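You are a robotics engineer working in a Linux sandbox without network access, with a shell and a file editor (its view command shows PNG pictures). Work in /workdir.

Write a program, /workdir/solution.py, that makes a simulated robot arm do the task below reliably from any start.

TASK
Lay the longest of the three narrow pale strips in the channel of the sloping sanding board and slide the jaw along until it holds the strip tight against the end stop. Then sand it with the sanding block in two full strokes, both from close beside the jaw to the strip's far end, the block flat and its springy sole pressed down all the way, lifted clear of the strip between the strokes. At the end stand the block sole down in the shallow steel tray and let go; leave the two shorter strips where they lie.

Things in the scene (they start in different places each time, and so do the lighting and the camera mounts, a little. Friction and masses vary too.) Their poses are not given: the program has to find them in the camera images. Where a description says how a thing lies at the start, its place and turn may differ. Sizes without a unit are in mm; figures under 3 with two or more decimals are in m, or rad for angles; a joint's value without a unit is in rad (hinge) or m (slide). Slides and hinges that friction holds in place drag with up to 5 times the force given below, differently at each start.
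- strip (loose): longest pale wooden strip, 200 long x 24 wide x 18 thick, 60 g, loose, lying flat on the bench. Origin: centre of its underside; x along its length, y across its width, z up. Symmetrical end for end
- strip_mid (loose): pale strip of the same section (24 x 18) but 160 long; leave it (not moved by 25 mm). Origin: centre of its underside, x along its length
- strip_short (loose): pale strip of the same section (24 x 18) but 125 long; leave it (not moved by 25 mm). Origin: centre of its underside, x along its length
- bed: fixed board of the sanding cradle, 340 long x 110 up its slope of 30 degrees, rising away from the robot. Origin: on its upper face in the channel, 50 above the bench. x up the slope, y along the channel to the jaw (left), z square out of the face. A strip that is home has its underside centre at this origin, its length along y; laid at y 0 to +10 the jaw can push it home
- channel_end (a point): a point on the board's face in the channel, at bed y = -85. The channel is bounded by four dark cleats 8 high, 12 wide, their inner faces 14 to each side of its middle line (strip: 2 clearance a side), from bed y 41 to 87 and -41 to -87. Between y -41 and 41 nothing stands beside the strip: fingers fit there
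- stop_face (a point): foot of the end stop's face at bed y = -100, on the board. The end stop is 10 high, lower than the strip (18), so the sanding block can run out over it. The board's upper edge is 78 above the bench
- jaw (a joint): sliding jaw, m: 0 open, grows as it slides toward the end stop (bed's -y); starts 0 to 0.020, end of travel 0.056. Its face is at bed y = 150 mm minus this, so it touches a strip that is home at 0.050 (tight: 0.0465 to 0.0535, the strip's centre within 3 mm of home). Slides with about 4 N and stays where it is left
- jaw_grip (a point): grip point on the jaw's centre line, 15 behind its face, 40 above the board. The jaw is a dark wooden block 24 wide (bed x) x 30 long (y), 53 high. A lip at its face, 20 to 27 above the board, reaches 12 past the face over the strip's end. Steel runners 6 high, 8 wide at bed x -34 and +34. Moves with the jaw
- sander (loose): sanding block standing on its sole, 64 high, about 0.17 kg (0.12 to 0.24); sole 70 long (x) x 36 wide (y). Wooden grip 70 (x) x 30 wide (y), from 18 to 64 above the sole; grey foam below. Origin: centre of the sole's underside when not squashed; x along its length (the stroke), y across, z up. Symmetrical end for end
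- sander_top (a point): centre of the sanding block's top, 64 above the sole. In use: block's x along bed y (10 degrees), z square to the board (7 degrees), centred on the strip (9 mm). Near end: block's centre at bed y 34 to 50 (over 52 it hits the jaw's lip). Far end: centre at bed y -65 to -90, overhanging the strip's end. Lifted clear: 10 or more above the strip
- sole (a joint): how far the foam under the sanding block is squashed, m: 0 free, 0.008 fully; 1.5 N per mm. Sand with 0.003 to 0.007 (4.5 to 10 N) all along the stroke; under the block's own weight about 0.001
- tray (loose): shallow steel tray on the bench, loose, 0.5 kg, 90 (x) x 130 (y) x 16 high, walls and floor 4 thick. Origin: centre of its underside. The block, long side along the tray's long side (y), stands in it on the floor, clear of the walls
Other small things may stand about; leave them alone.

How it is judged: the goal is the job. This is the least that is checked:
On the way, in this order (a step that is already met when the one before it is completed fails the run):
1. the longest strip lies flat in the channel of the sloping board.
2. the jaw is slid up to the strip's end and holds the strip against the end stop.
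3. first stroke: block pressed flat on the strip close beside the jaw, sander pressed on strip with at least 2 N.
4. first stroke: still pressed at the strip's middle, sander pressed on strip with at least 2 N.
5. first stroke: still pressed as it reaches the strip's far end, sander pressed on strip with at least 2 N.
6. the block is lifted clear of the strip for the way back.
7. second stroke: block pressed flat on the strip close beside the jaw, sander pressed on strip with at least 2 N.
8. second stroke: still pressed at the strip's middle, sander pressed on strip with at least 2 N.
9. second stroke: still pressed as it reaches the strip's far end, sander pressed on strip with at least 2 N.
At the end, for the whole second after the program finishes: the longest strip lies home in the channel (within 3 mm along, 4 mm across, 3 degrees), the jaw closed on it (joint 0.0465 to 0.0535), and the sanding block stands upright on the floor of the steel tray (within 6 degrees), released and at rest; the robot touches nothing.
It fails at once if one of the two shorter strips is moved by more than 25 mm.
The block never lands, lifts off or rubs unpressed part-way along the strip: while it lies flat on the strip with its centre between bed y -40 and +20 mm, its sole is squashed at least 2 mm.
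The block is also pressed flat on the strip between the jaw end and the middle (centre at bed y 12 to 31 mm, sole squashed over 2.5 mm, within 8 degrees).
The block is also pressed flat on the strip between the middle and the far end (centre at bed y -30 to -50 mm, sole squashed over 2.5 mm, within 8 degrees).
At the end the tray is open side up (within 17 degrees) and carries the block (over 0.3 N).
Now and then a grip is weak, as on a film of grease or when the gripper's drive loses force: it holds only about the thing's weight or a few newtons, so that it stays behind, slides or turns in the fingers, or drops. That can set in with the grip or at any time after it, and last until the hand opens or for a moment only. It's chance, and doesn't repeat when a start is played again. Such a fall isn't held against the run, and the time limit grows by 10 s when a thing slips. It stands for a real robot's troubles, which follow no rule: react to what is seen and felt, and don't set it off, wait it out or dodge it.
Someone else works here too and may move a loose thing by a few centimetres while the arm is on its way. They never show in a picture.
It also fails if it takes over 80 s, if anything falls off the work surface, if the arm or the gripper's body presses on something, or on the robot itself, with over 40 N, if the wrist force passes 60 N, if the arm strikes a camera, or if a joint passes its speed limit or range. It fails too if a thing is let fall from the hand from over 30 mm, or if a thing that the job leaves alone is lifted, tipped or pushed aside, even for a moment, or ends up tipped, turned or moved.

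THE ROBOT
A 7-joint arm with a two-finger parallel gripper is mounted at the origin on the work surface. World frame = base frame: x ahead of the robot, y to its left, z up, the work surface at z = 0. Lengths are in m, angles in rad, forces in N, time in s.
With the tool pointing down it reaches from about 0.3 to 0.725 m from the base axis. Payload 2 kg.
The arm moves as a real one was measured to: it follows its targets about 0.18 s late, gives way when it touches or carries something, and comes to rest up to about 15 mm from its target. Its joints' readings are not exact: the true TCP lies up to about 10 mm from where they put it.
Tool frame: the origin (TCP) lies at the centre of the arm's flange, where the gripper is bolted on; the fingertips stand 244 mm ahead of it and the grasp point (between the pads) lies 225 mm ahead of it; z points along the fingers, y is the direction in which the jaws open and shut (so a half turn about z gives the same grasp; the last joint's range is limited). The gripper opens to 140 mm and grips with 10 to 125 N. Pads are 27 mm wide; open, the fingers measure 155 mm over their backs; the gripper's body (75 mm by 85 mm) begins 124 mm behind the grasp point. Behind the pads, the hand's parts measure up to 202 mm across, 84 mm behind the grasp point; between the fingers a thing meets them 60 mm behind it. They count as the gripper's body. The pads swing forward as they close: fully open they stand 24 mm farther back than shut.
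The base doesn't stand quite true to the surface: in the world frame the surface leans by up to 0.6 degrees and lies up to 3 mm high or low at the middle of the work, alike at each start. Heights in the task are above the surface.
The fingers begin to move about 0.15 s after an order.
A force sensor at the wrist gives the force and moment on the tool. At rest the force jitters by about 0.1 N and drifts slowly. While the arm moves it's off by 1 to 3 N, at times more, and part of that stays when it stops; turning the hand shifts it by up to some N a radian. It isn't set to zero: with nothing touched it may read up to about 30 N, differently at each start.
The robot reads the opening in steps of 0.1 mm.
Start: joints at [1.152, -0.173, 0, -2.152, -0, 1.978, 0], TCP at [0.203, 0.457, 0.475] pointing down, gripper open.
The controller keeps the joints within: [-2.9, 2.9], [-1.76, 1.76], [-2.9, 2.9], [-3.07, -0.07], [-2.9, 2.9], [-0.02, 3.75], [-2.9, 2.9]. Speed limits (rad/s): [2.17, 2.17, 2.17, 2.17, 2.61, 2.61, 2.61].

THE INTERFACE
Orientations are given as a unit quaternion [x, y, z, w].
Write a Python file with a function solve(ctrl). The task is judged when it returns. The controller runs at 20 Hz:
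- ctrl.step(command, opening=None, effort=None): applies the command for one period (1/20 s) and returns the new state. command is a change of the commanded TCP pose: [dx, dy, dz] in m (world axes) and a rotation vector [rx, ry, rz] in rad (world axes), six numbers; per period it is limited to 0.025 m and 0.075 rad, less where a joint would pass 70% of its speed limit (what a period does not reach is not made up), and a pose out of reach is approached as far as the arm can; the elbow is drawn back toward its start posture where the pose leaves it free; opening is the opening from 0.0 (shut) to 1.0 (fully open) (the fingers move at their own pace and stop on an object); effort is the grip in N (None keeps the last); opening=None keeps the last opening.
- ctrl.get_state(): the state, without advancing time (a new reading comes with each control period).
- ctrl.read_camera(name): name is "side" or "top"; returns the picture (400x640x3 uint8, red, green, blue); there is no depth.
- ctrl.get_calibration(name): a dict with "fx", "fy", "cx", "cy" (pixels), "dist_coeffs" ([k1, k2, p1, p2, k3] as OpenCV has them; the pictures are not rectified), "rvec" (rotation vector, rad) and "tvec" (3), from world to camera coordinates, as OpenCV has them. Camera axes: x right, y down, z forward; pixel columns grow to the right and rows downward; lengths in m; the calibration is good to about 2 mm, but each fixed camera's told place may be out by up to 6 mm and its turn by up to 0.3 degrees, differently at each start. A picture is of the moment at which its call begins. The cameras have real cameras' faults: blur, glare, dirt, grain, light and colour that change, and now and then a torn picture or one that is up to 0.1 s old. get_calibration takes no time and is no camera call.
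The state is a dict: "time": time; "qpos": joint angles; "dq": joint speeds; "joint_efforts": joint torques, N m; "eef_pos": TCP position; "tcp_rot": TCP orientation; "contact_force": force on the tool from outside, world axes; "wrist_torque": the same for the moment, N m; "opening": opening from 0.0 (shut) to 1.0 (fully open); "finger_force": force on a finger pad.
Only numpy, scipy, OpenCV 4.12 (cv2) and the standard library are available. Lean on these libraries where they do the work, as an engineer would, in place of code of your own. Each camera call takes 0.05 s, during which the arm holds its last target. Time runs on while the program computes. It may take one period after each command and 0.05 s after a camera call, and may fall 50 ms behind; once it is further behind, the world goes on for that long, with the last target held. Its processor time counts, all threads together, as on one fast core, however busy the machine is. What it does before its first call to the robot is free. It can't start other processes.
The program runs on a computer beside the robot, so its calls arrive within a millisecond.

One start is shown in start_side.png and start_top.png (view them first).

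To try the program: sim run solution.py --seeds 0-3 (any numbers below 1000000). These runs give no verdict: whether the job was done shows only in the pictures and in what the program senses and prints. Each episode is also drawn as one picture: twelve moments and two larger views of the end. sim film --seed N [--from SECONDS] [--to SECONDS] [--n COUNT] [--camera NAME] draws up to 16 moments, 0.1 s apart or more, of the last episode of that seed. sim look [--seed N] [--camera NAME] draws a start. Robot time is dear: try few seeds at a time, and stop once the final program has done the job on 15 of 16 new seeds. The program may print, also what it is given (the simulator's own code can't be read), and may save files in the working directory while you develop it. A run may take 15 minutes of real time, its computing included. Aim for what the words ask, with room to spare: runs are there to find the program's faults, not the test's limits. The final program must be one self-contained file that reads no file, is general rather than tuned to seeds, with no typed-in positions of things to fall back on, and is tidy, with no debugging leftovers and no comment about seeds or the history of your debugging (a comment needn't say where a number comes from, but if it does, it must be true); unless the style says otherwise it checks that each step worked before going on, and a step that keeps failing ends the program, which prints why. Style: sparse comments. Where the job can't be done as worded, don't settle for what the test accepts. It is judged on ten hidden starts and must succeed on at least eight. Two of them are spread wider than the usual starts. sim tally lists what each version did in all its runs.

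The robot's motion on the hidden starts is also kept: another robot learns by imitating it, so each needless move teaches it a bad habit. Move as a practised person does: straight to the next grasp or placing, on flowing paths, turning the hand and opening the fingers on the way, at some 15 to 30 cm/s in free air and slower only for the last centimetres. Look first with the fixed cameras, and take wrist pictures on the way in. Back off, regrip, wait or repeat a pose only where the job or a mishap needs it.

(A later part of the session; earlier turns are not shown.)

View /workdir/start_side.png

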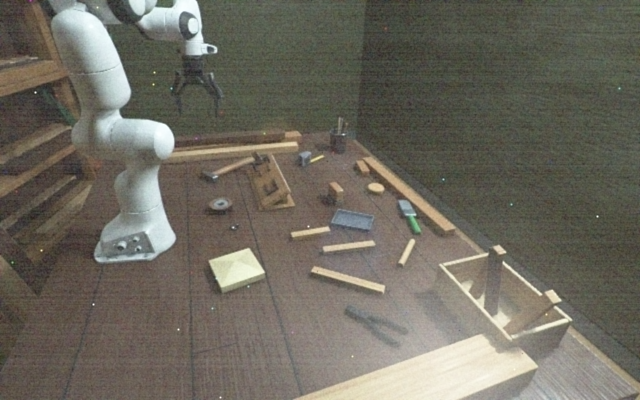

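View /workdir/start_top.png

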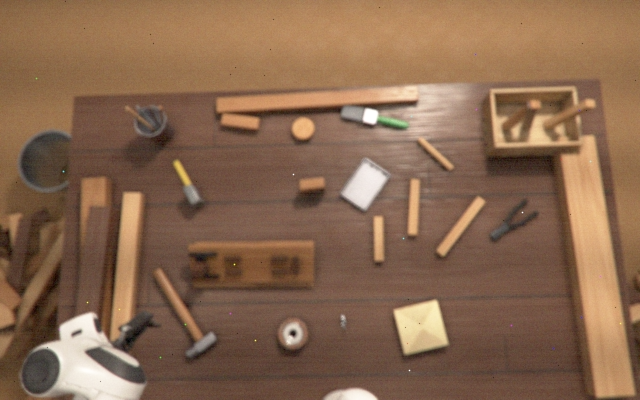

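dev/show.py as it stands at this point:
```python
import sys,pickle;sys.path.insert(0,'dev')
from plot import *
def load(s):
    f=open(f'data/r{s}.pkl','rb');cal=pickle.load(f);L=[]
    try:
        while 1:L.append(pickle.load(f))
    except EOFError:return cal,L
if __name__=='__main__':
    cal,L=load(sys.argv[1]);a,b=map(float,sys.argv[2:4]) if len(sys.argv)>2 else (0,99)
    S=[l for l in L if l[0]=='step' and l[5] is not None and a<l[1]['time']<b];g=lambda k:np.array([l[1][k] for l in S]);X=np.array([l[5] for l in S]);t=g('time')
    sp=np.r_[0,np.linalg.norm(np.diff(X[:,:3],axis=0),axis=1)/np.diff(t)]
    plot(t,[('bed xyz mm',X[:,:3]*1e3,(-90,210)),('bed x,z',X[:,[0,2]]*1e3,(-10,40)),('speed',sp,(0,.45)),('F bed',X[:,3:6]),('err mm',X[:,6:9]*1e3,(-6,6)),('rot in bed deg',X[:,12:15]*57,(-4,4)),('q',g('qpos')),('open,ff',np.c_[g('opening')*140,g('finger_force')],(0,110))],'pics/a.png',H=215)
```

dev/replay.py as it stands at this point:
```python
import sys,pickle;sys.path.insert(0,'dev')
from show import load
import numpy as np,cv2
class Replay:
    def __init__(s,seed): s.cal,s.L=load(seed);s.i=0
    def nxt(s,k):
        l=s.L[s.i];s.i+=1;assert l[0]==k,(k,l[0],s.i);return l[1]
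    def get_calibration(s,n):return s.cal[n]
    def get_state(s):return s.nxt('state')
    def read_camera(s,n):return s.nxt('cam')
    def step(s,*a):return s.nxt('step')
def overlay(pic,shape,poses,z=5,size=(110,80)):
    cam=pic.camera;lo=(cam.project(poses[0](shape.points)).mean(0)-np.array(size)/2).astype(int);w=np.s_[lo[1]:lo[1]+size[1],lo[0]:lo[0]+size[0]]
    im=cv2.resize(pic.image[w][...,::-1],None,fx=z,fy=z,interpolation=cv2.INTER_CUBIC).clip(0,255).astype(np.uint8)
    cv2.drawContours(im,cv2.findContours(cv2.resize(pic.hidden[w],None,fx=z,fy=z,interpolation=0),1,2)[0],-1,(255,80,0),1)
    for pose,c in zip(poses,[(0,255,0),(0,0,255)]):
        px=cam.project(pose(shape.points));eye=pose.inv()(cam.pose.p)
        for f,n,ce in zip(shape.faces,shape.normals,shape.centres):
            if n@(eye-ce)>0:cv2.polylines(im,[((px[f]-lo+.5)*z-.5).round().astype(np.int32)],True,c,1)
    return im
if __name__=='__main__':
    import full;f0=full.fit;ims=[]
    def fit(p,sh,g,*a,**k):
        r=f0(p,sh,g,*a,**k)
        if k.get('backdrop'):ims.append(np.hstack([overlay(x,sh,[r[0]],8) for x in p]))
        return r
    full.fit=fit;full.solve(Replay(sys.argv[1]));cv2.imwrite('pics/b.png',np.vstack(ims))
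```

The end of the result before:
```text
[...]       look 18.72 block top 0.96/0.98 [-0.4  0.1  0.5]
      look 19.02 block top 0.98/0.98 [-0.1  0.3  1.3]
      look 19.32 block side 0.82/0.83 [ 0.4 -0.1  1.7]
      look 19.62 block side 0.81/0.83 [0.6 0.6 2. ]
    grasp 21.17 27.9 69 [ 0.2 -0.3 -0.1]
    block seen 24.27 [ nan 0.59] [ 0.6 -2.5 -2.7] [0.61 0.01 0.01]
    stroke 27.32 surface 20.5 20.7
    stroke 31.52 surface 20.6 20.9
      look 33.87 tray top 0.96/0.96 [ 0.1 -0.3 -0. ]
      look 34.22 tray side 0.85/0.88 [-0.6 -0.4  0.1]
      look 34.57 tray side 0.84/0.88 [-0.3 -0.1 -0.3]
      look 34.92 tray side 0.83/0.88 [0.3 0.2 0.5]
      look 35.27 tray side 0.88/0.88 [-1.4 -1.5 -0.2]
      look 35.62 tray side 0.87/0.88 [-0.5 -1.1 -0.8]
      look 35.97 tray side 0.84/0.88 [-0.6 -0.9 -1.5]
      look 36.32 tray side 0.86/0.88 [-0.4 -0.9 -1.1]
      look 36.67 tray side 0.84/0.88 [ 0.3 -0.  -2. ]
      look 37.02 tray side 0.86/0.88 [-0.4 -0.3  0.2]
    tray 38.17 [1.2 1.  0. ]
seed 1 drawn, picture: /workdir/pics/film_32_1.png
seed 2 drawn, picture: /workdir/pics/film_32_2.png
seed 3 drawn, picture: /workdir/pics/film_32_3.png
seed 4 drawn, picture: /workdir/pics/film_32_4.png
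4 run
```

```bash
cd /workdir; python3 dev/show.py 3; cp pics/a.png pics/c.png; python3 dev/show.py 2; cp pics/a.png pics/b.png;python3 dev/show.py 1 9 19
```

View /workdir/pics/c.png

View /workdir/pics/b.png

View /workdir/pics/a.png

View /workdir/pics/film_32_2.png

View /workdir/pics/film_32_3.png

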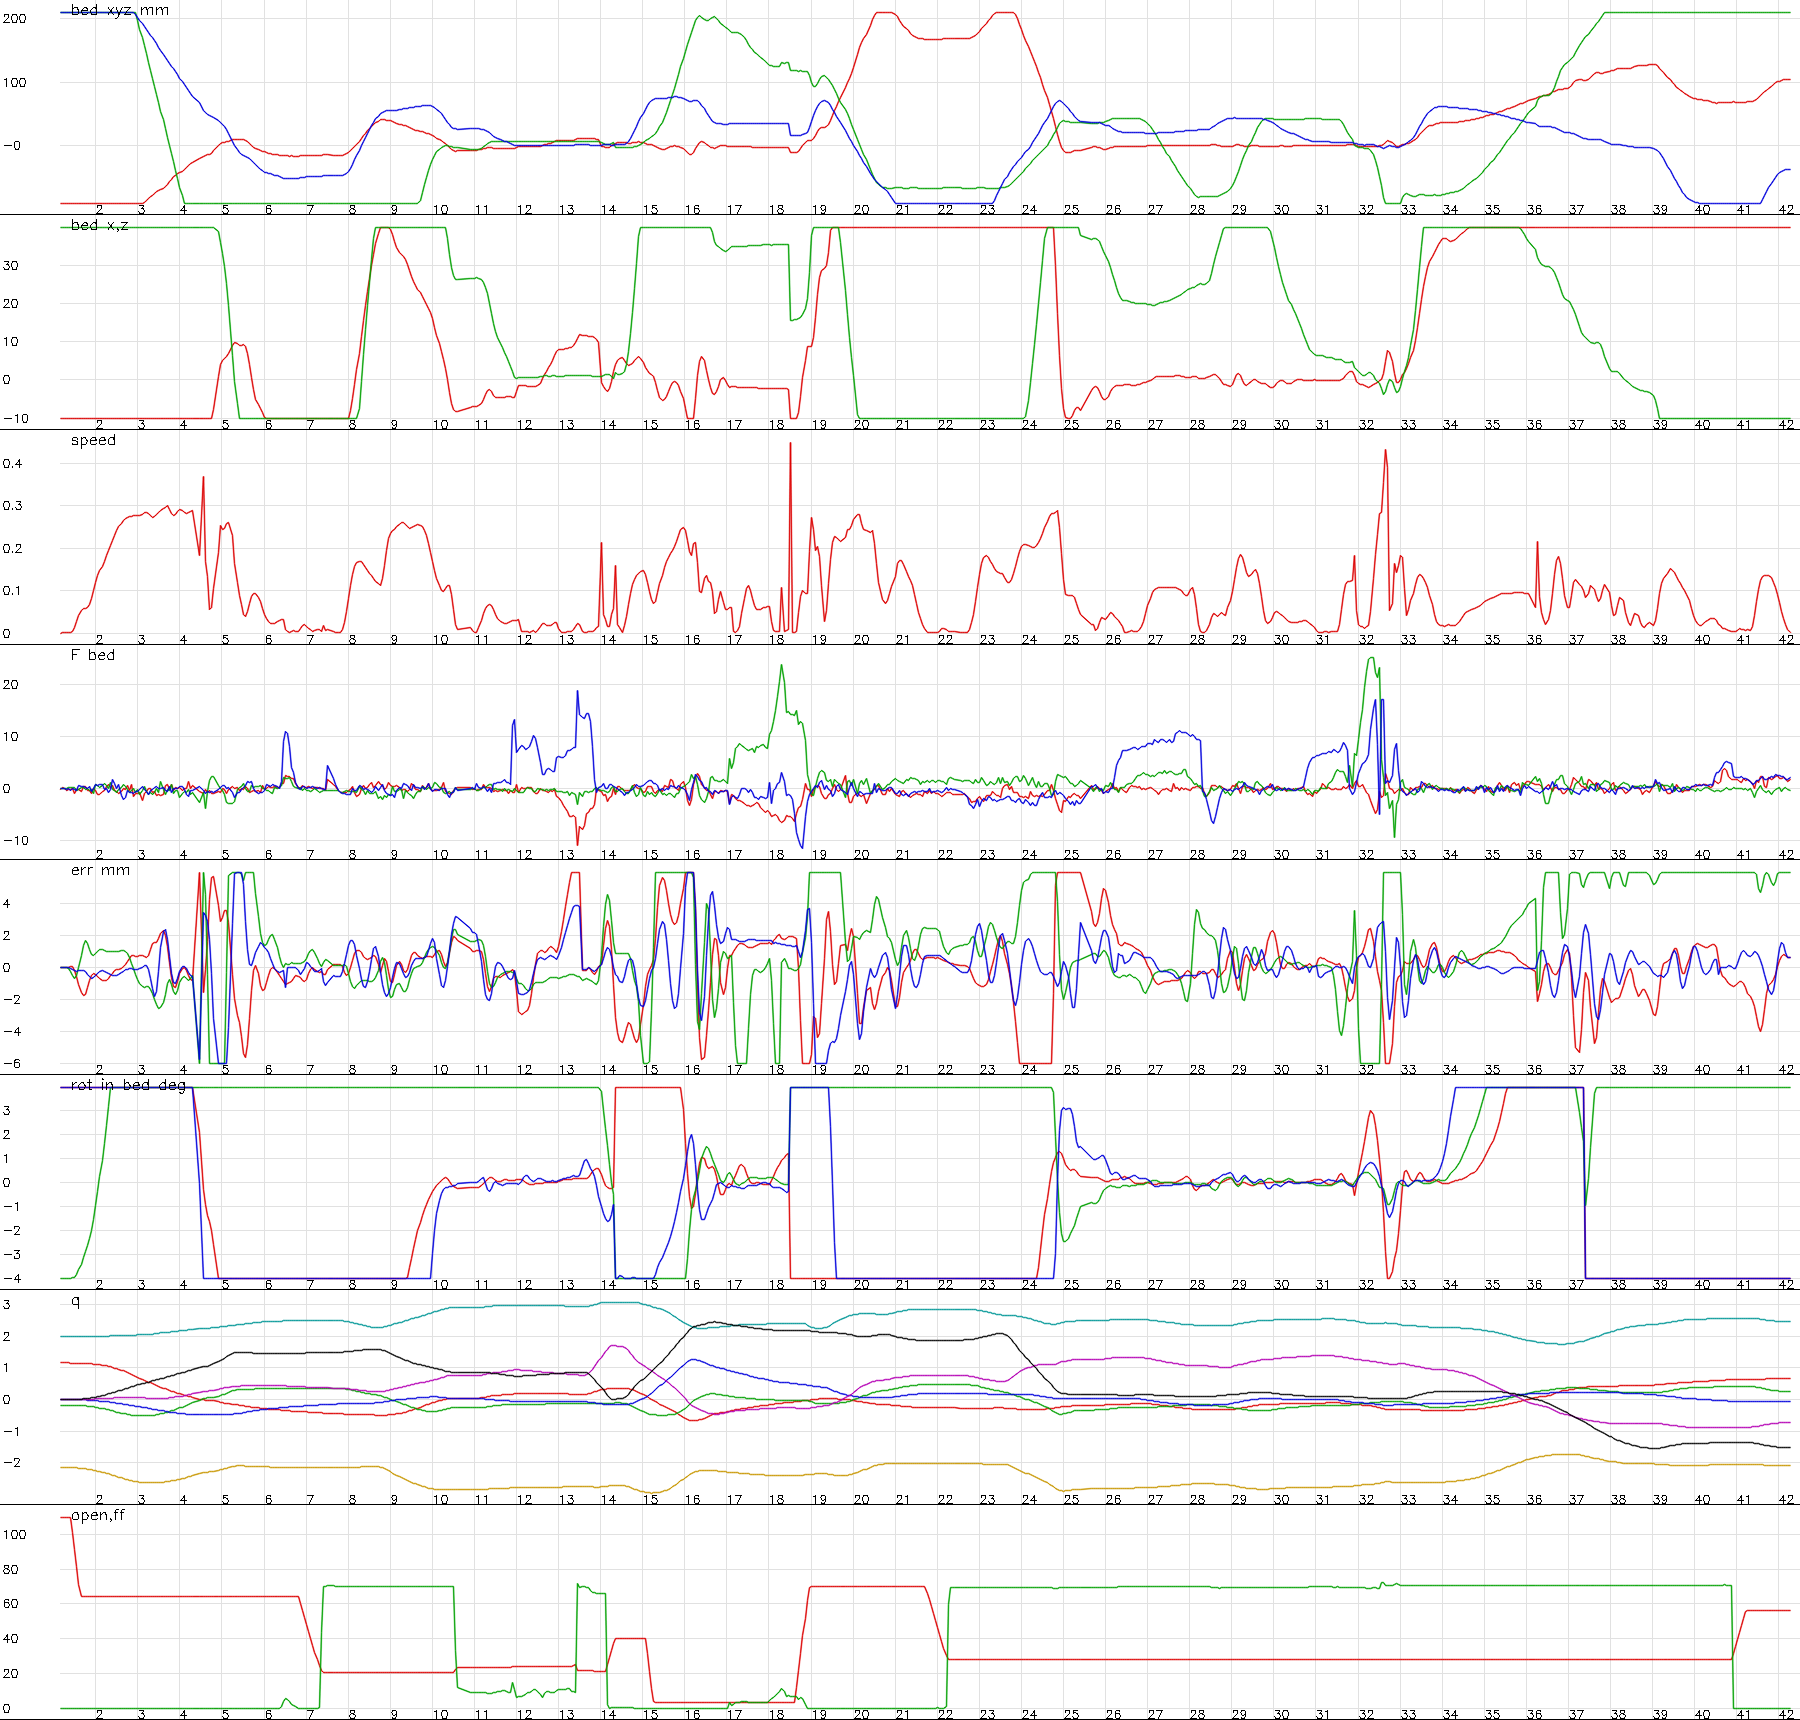

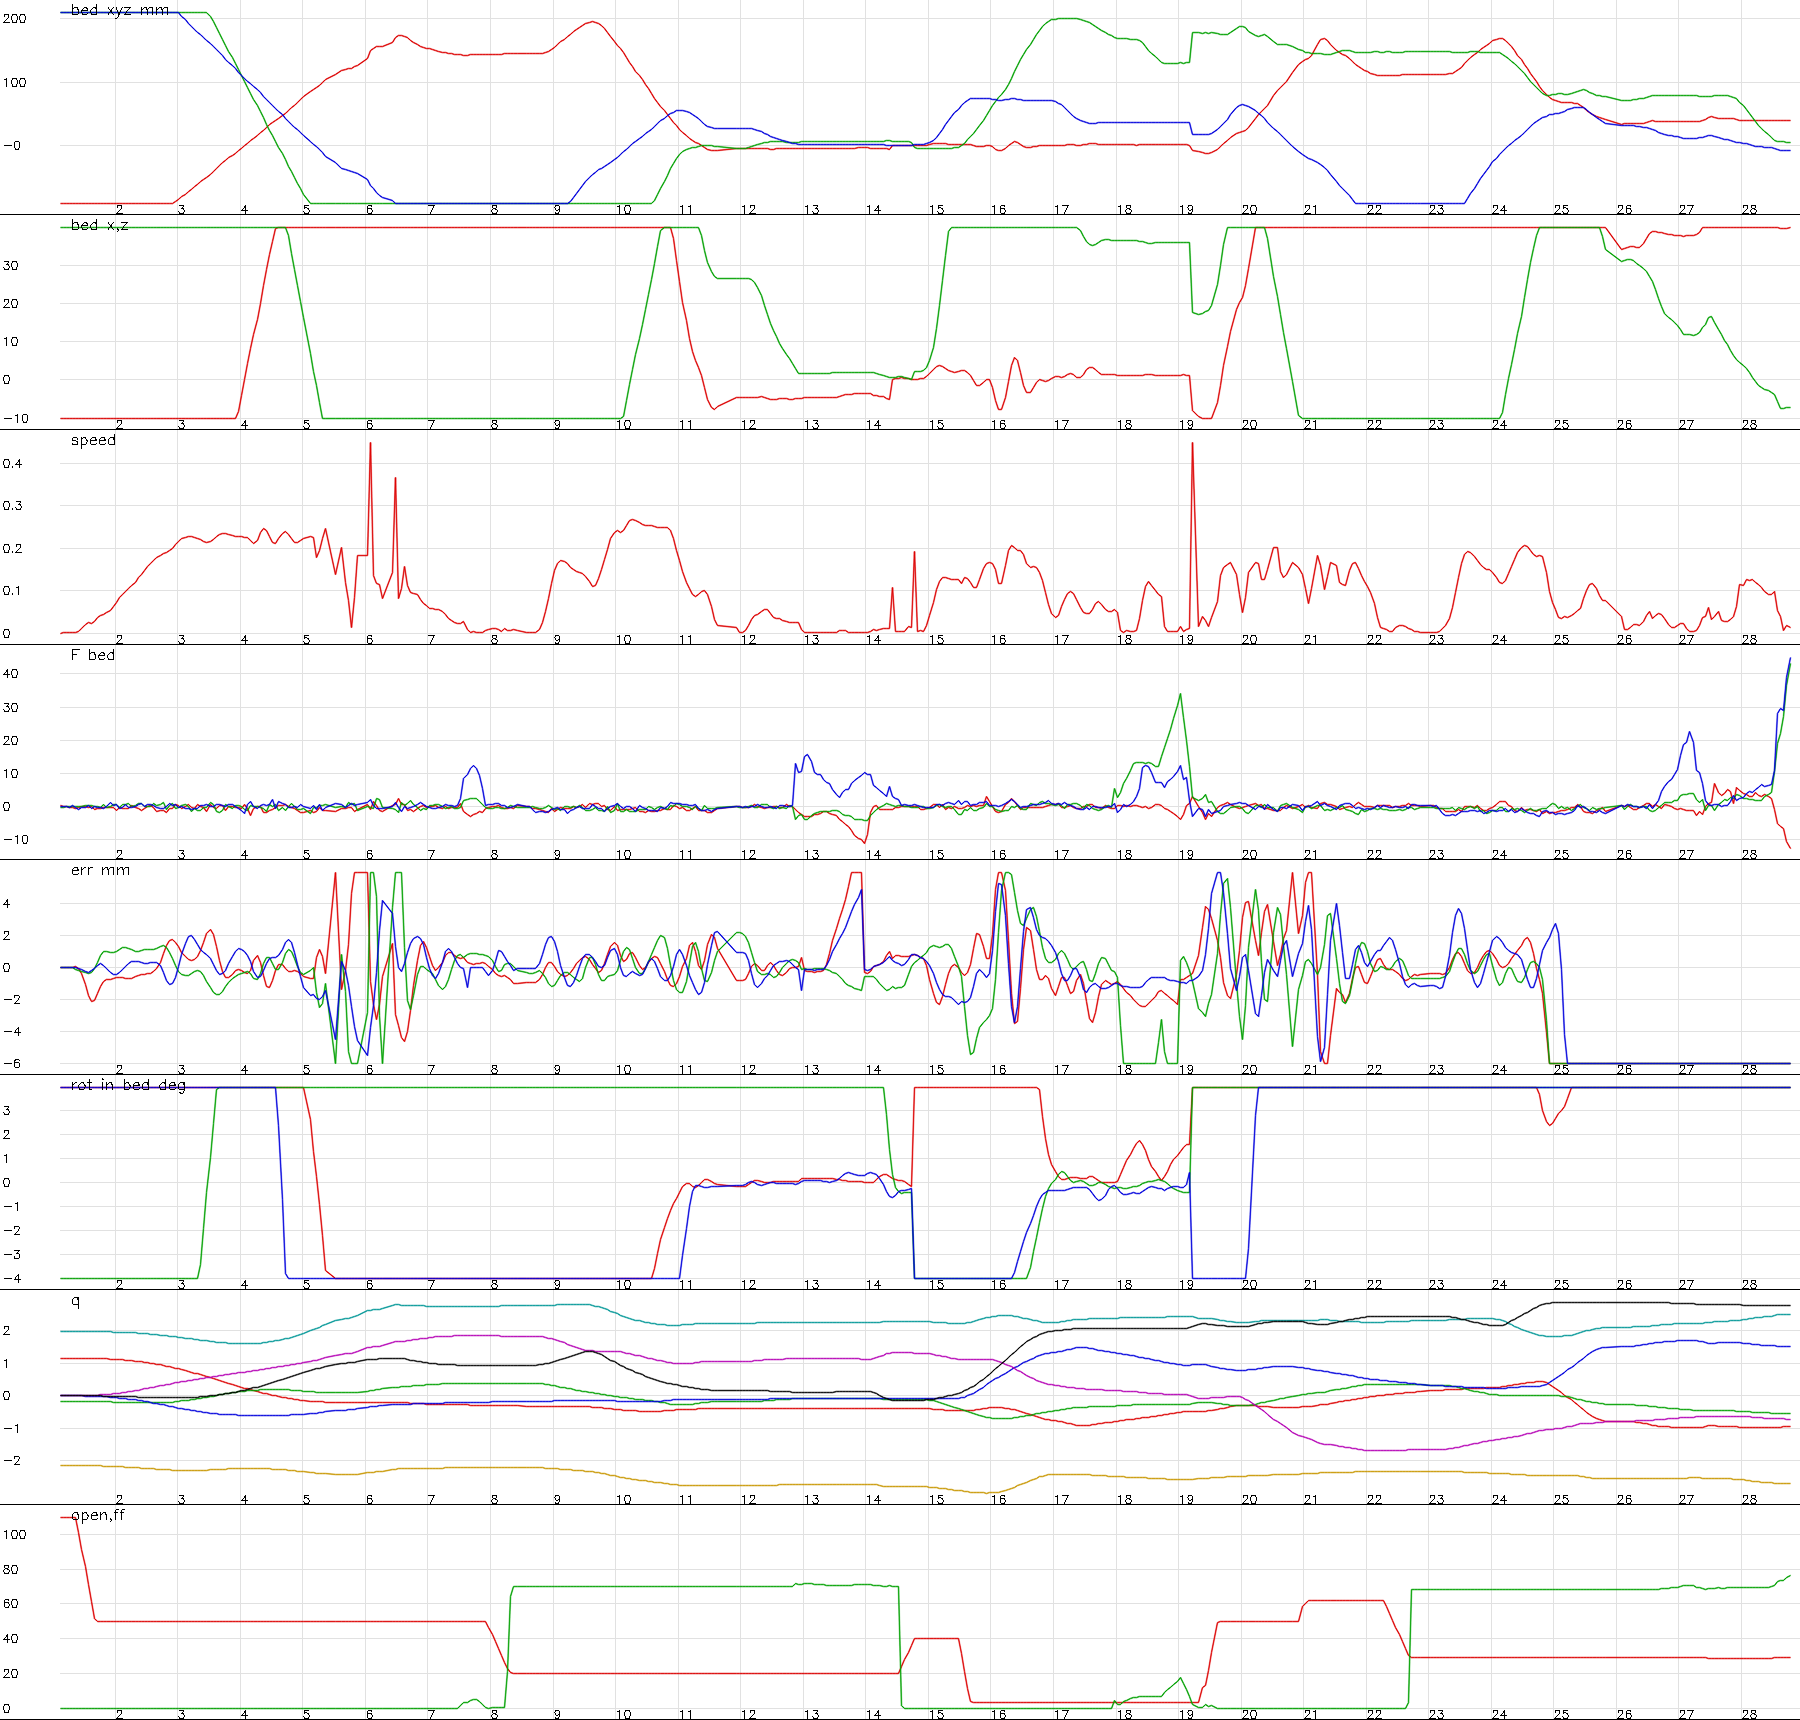

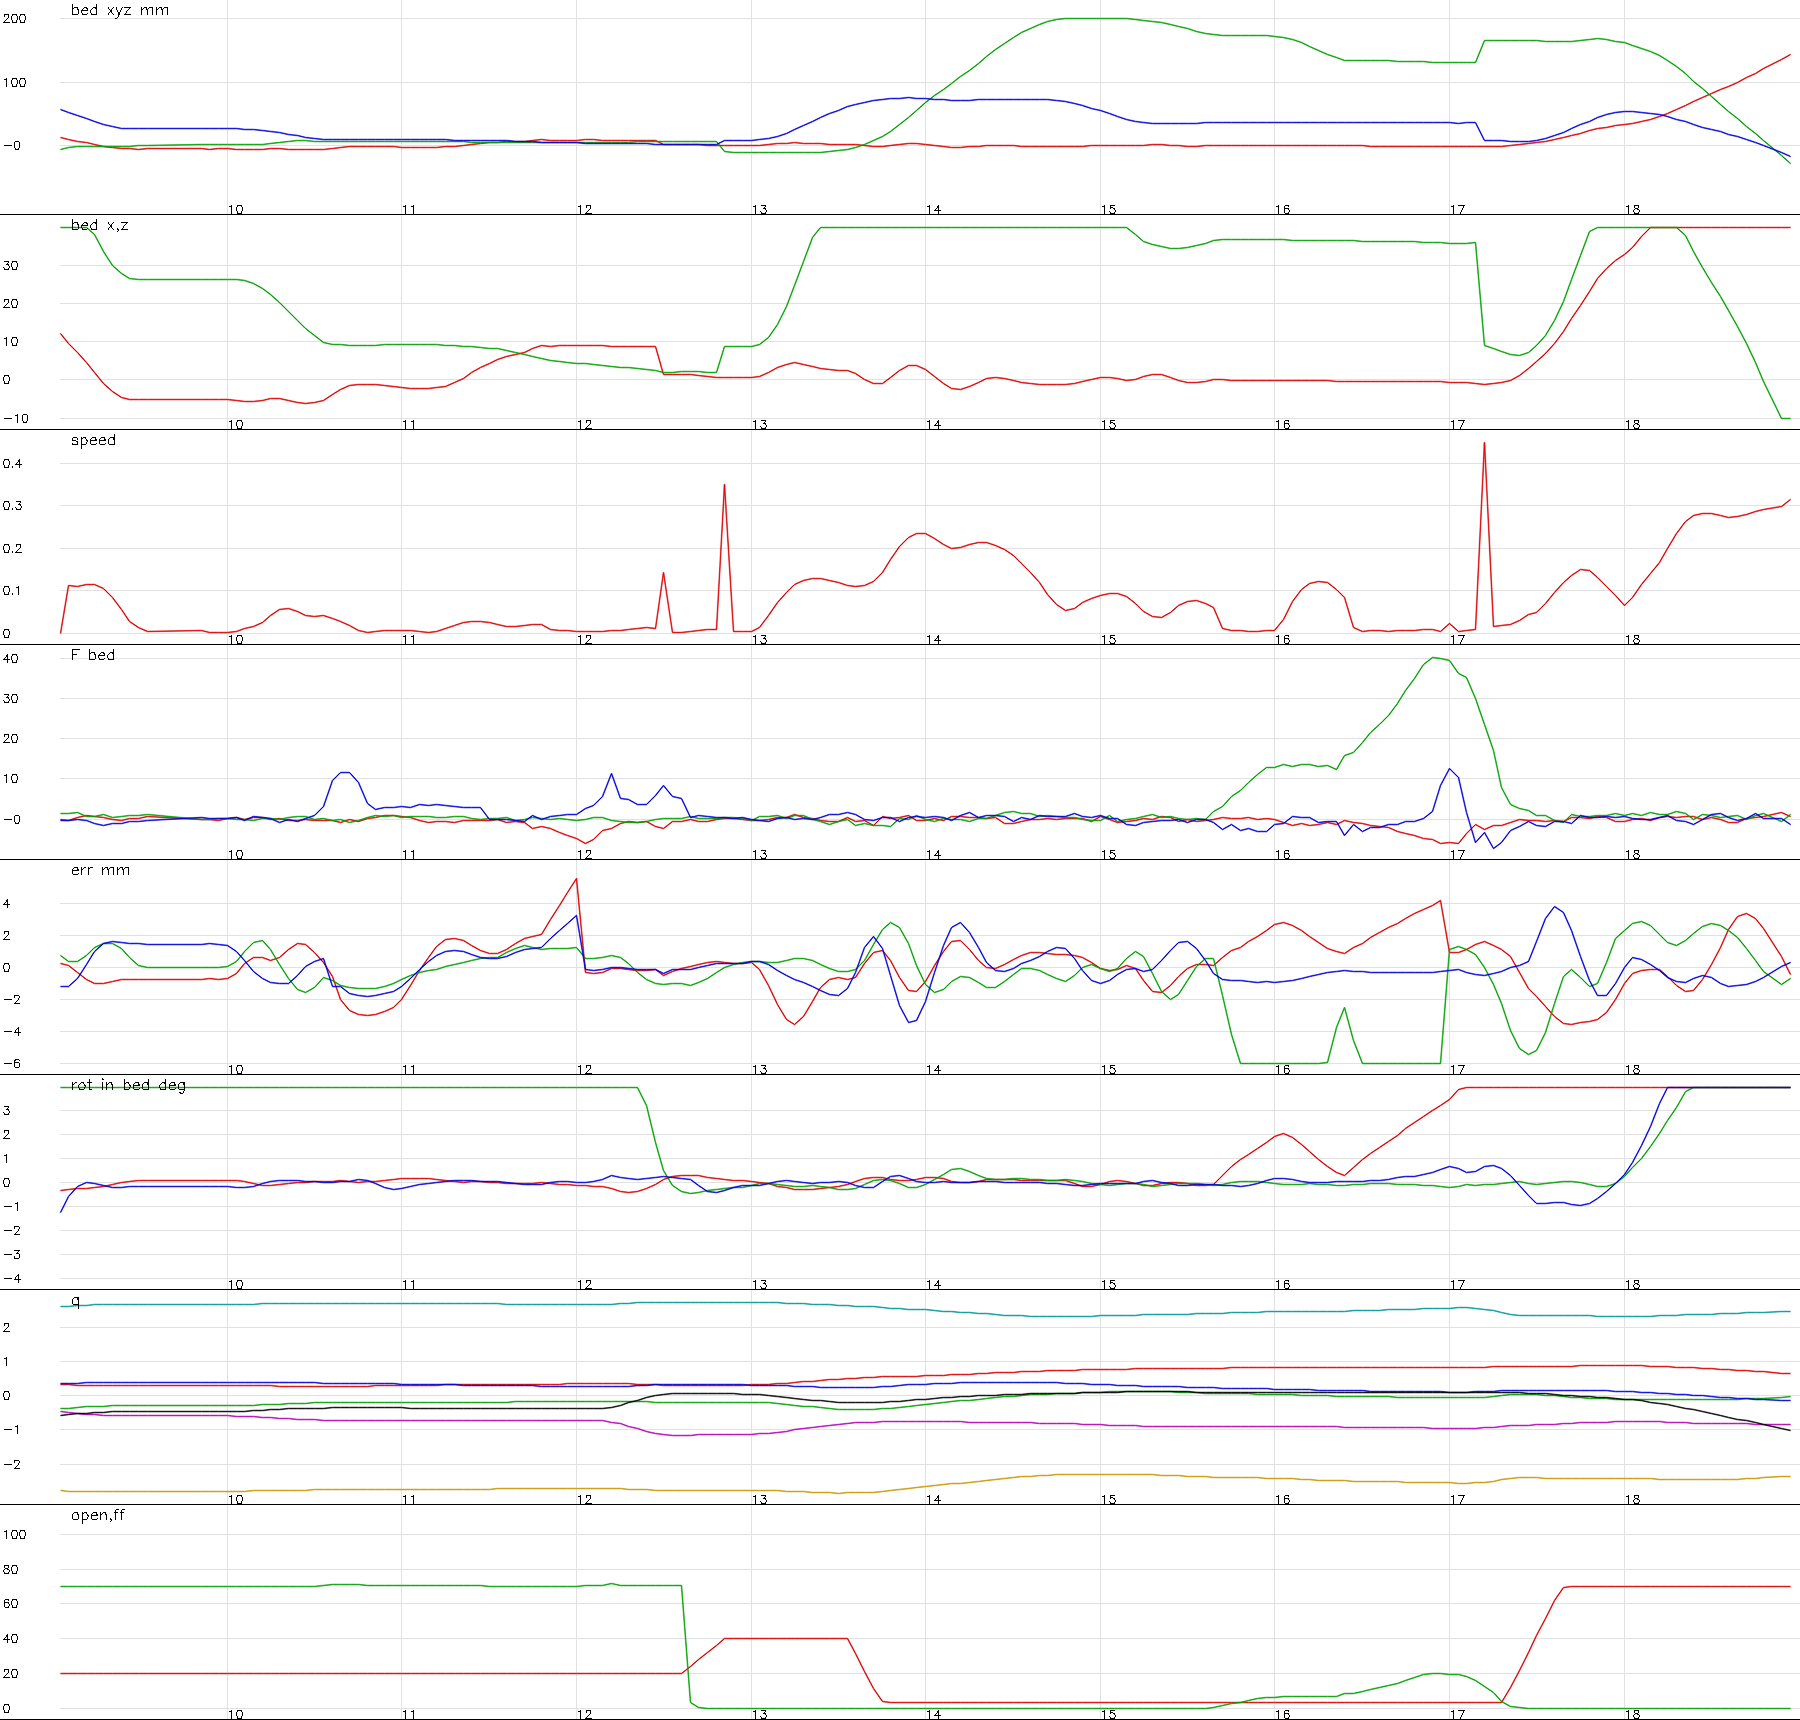

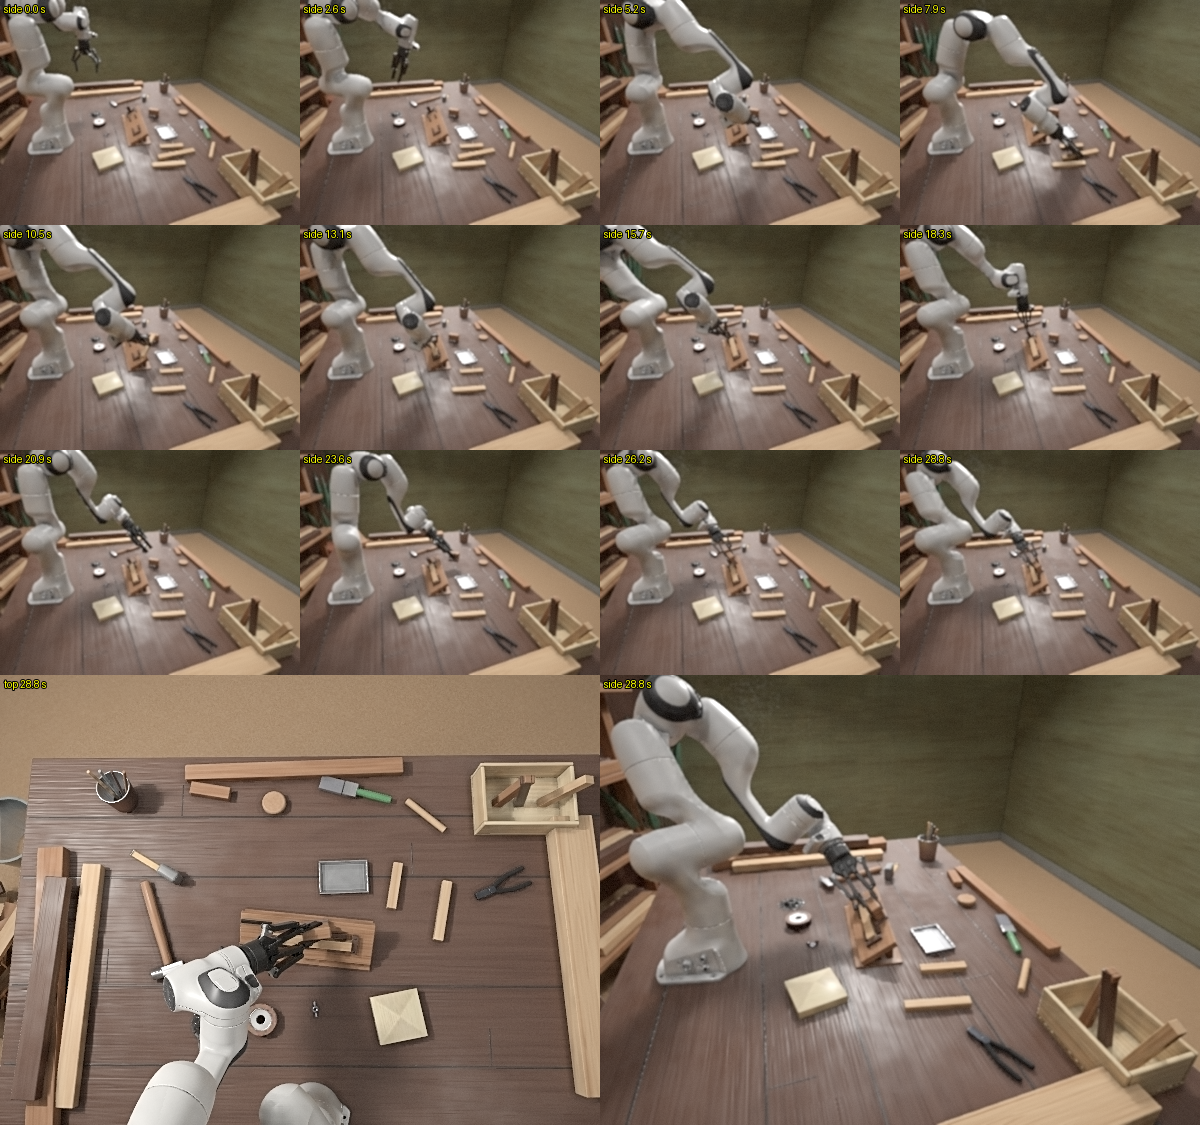

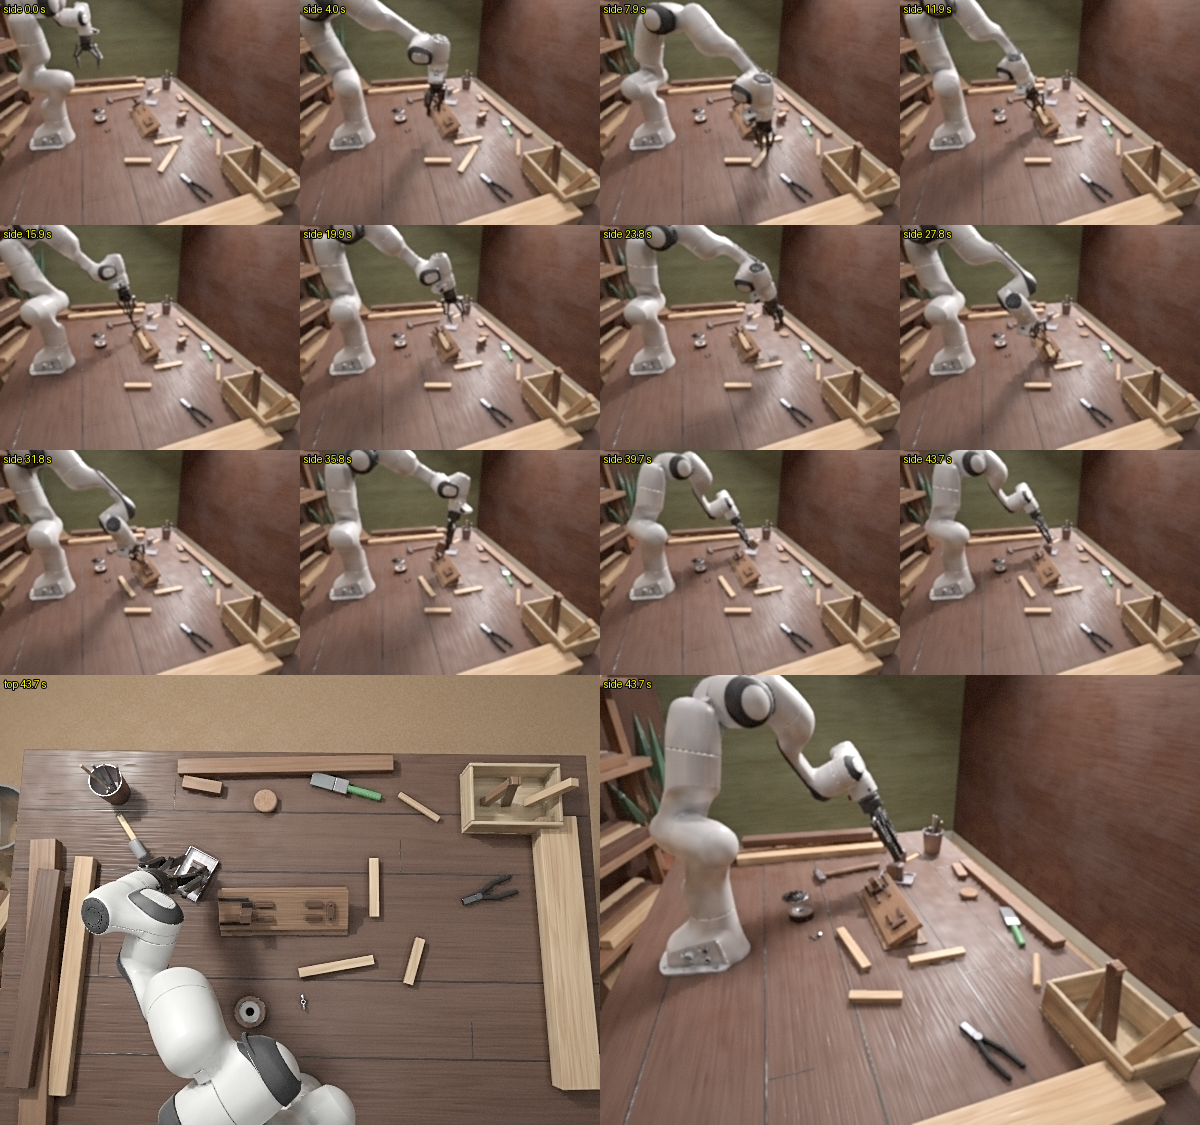

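```bash
cd /workdir; cat > dev/h1.py <<'E'
import sys,pickle;sys.path.insert(0,'dev')
from replay import *
import full;from full import *
def statics(seed):
    cal,L=load(seed);cams={n:Camera(n,cal[n],b) for n,b in(('top',1.4),('side',1.0))}
    C=[l for l in L if l[0]=='cam'];pics=[Picture(cams[n],[l[1] for l in C[:6] if l[2]==n]) for n in cams]
    for p in pics:p.camera.backdrop=p.image
    P=survey(*pics);out=[];grp=[];st=None
    for l in L+[('step',None)]:
        if l[0]=='cam':grp.append(l)
        elif l[0]=='step':
            if len(grp)>=2 and st is not None and st['time']>2:out.append((st,[Picture(cams[n],[g[1] for g in grp if g[2]==n]) for n in cams]))
            grp=[];st=l[1]
        else:st=l[1]
    return P,out
if __name__=='__main__':
    ims=[]
    for s in(1,2,4):
        P,S=statics(s);row=[]
        for st,pics in S[:4]:
            h=kinematics(st['qpos'])[0];w=st['opening']*70
            sh=Shape(*[(0,box((-13.5,13.5),sorted((k*w,k*(w+7.5))),(-46,19))) for k in(-1,1)],(0,box((-37,37),(-42,42),(-225,-124))))
            row.append(np.vstack([overlay(p,sh,[h],4,(110,110)) if 1 else 0 for p in pics]))
        ims.append(np.hstack([cv2.resize(r,(440,880)) for r in row]))
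    cv2.imwrite('pics/b.png',np.vstack(ims[:2]))
E
python3 dev/h1.py
```

View /workdir/pics/b.png

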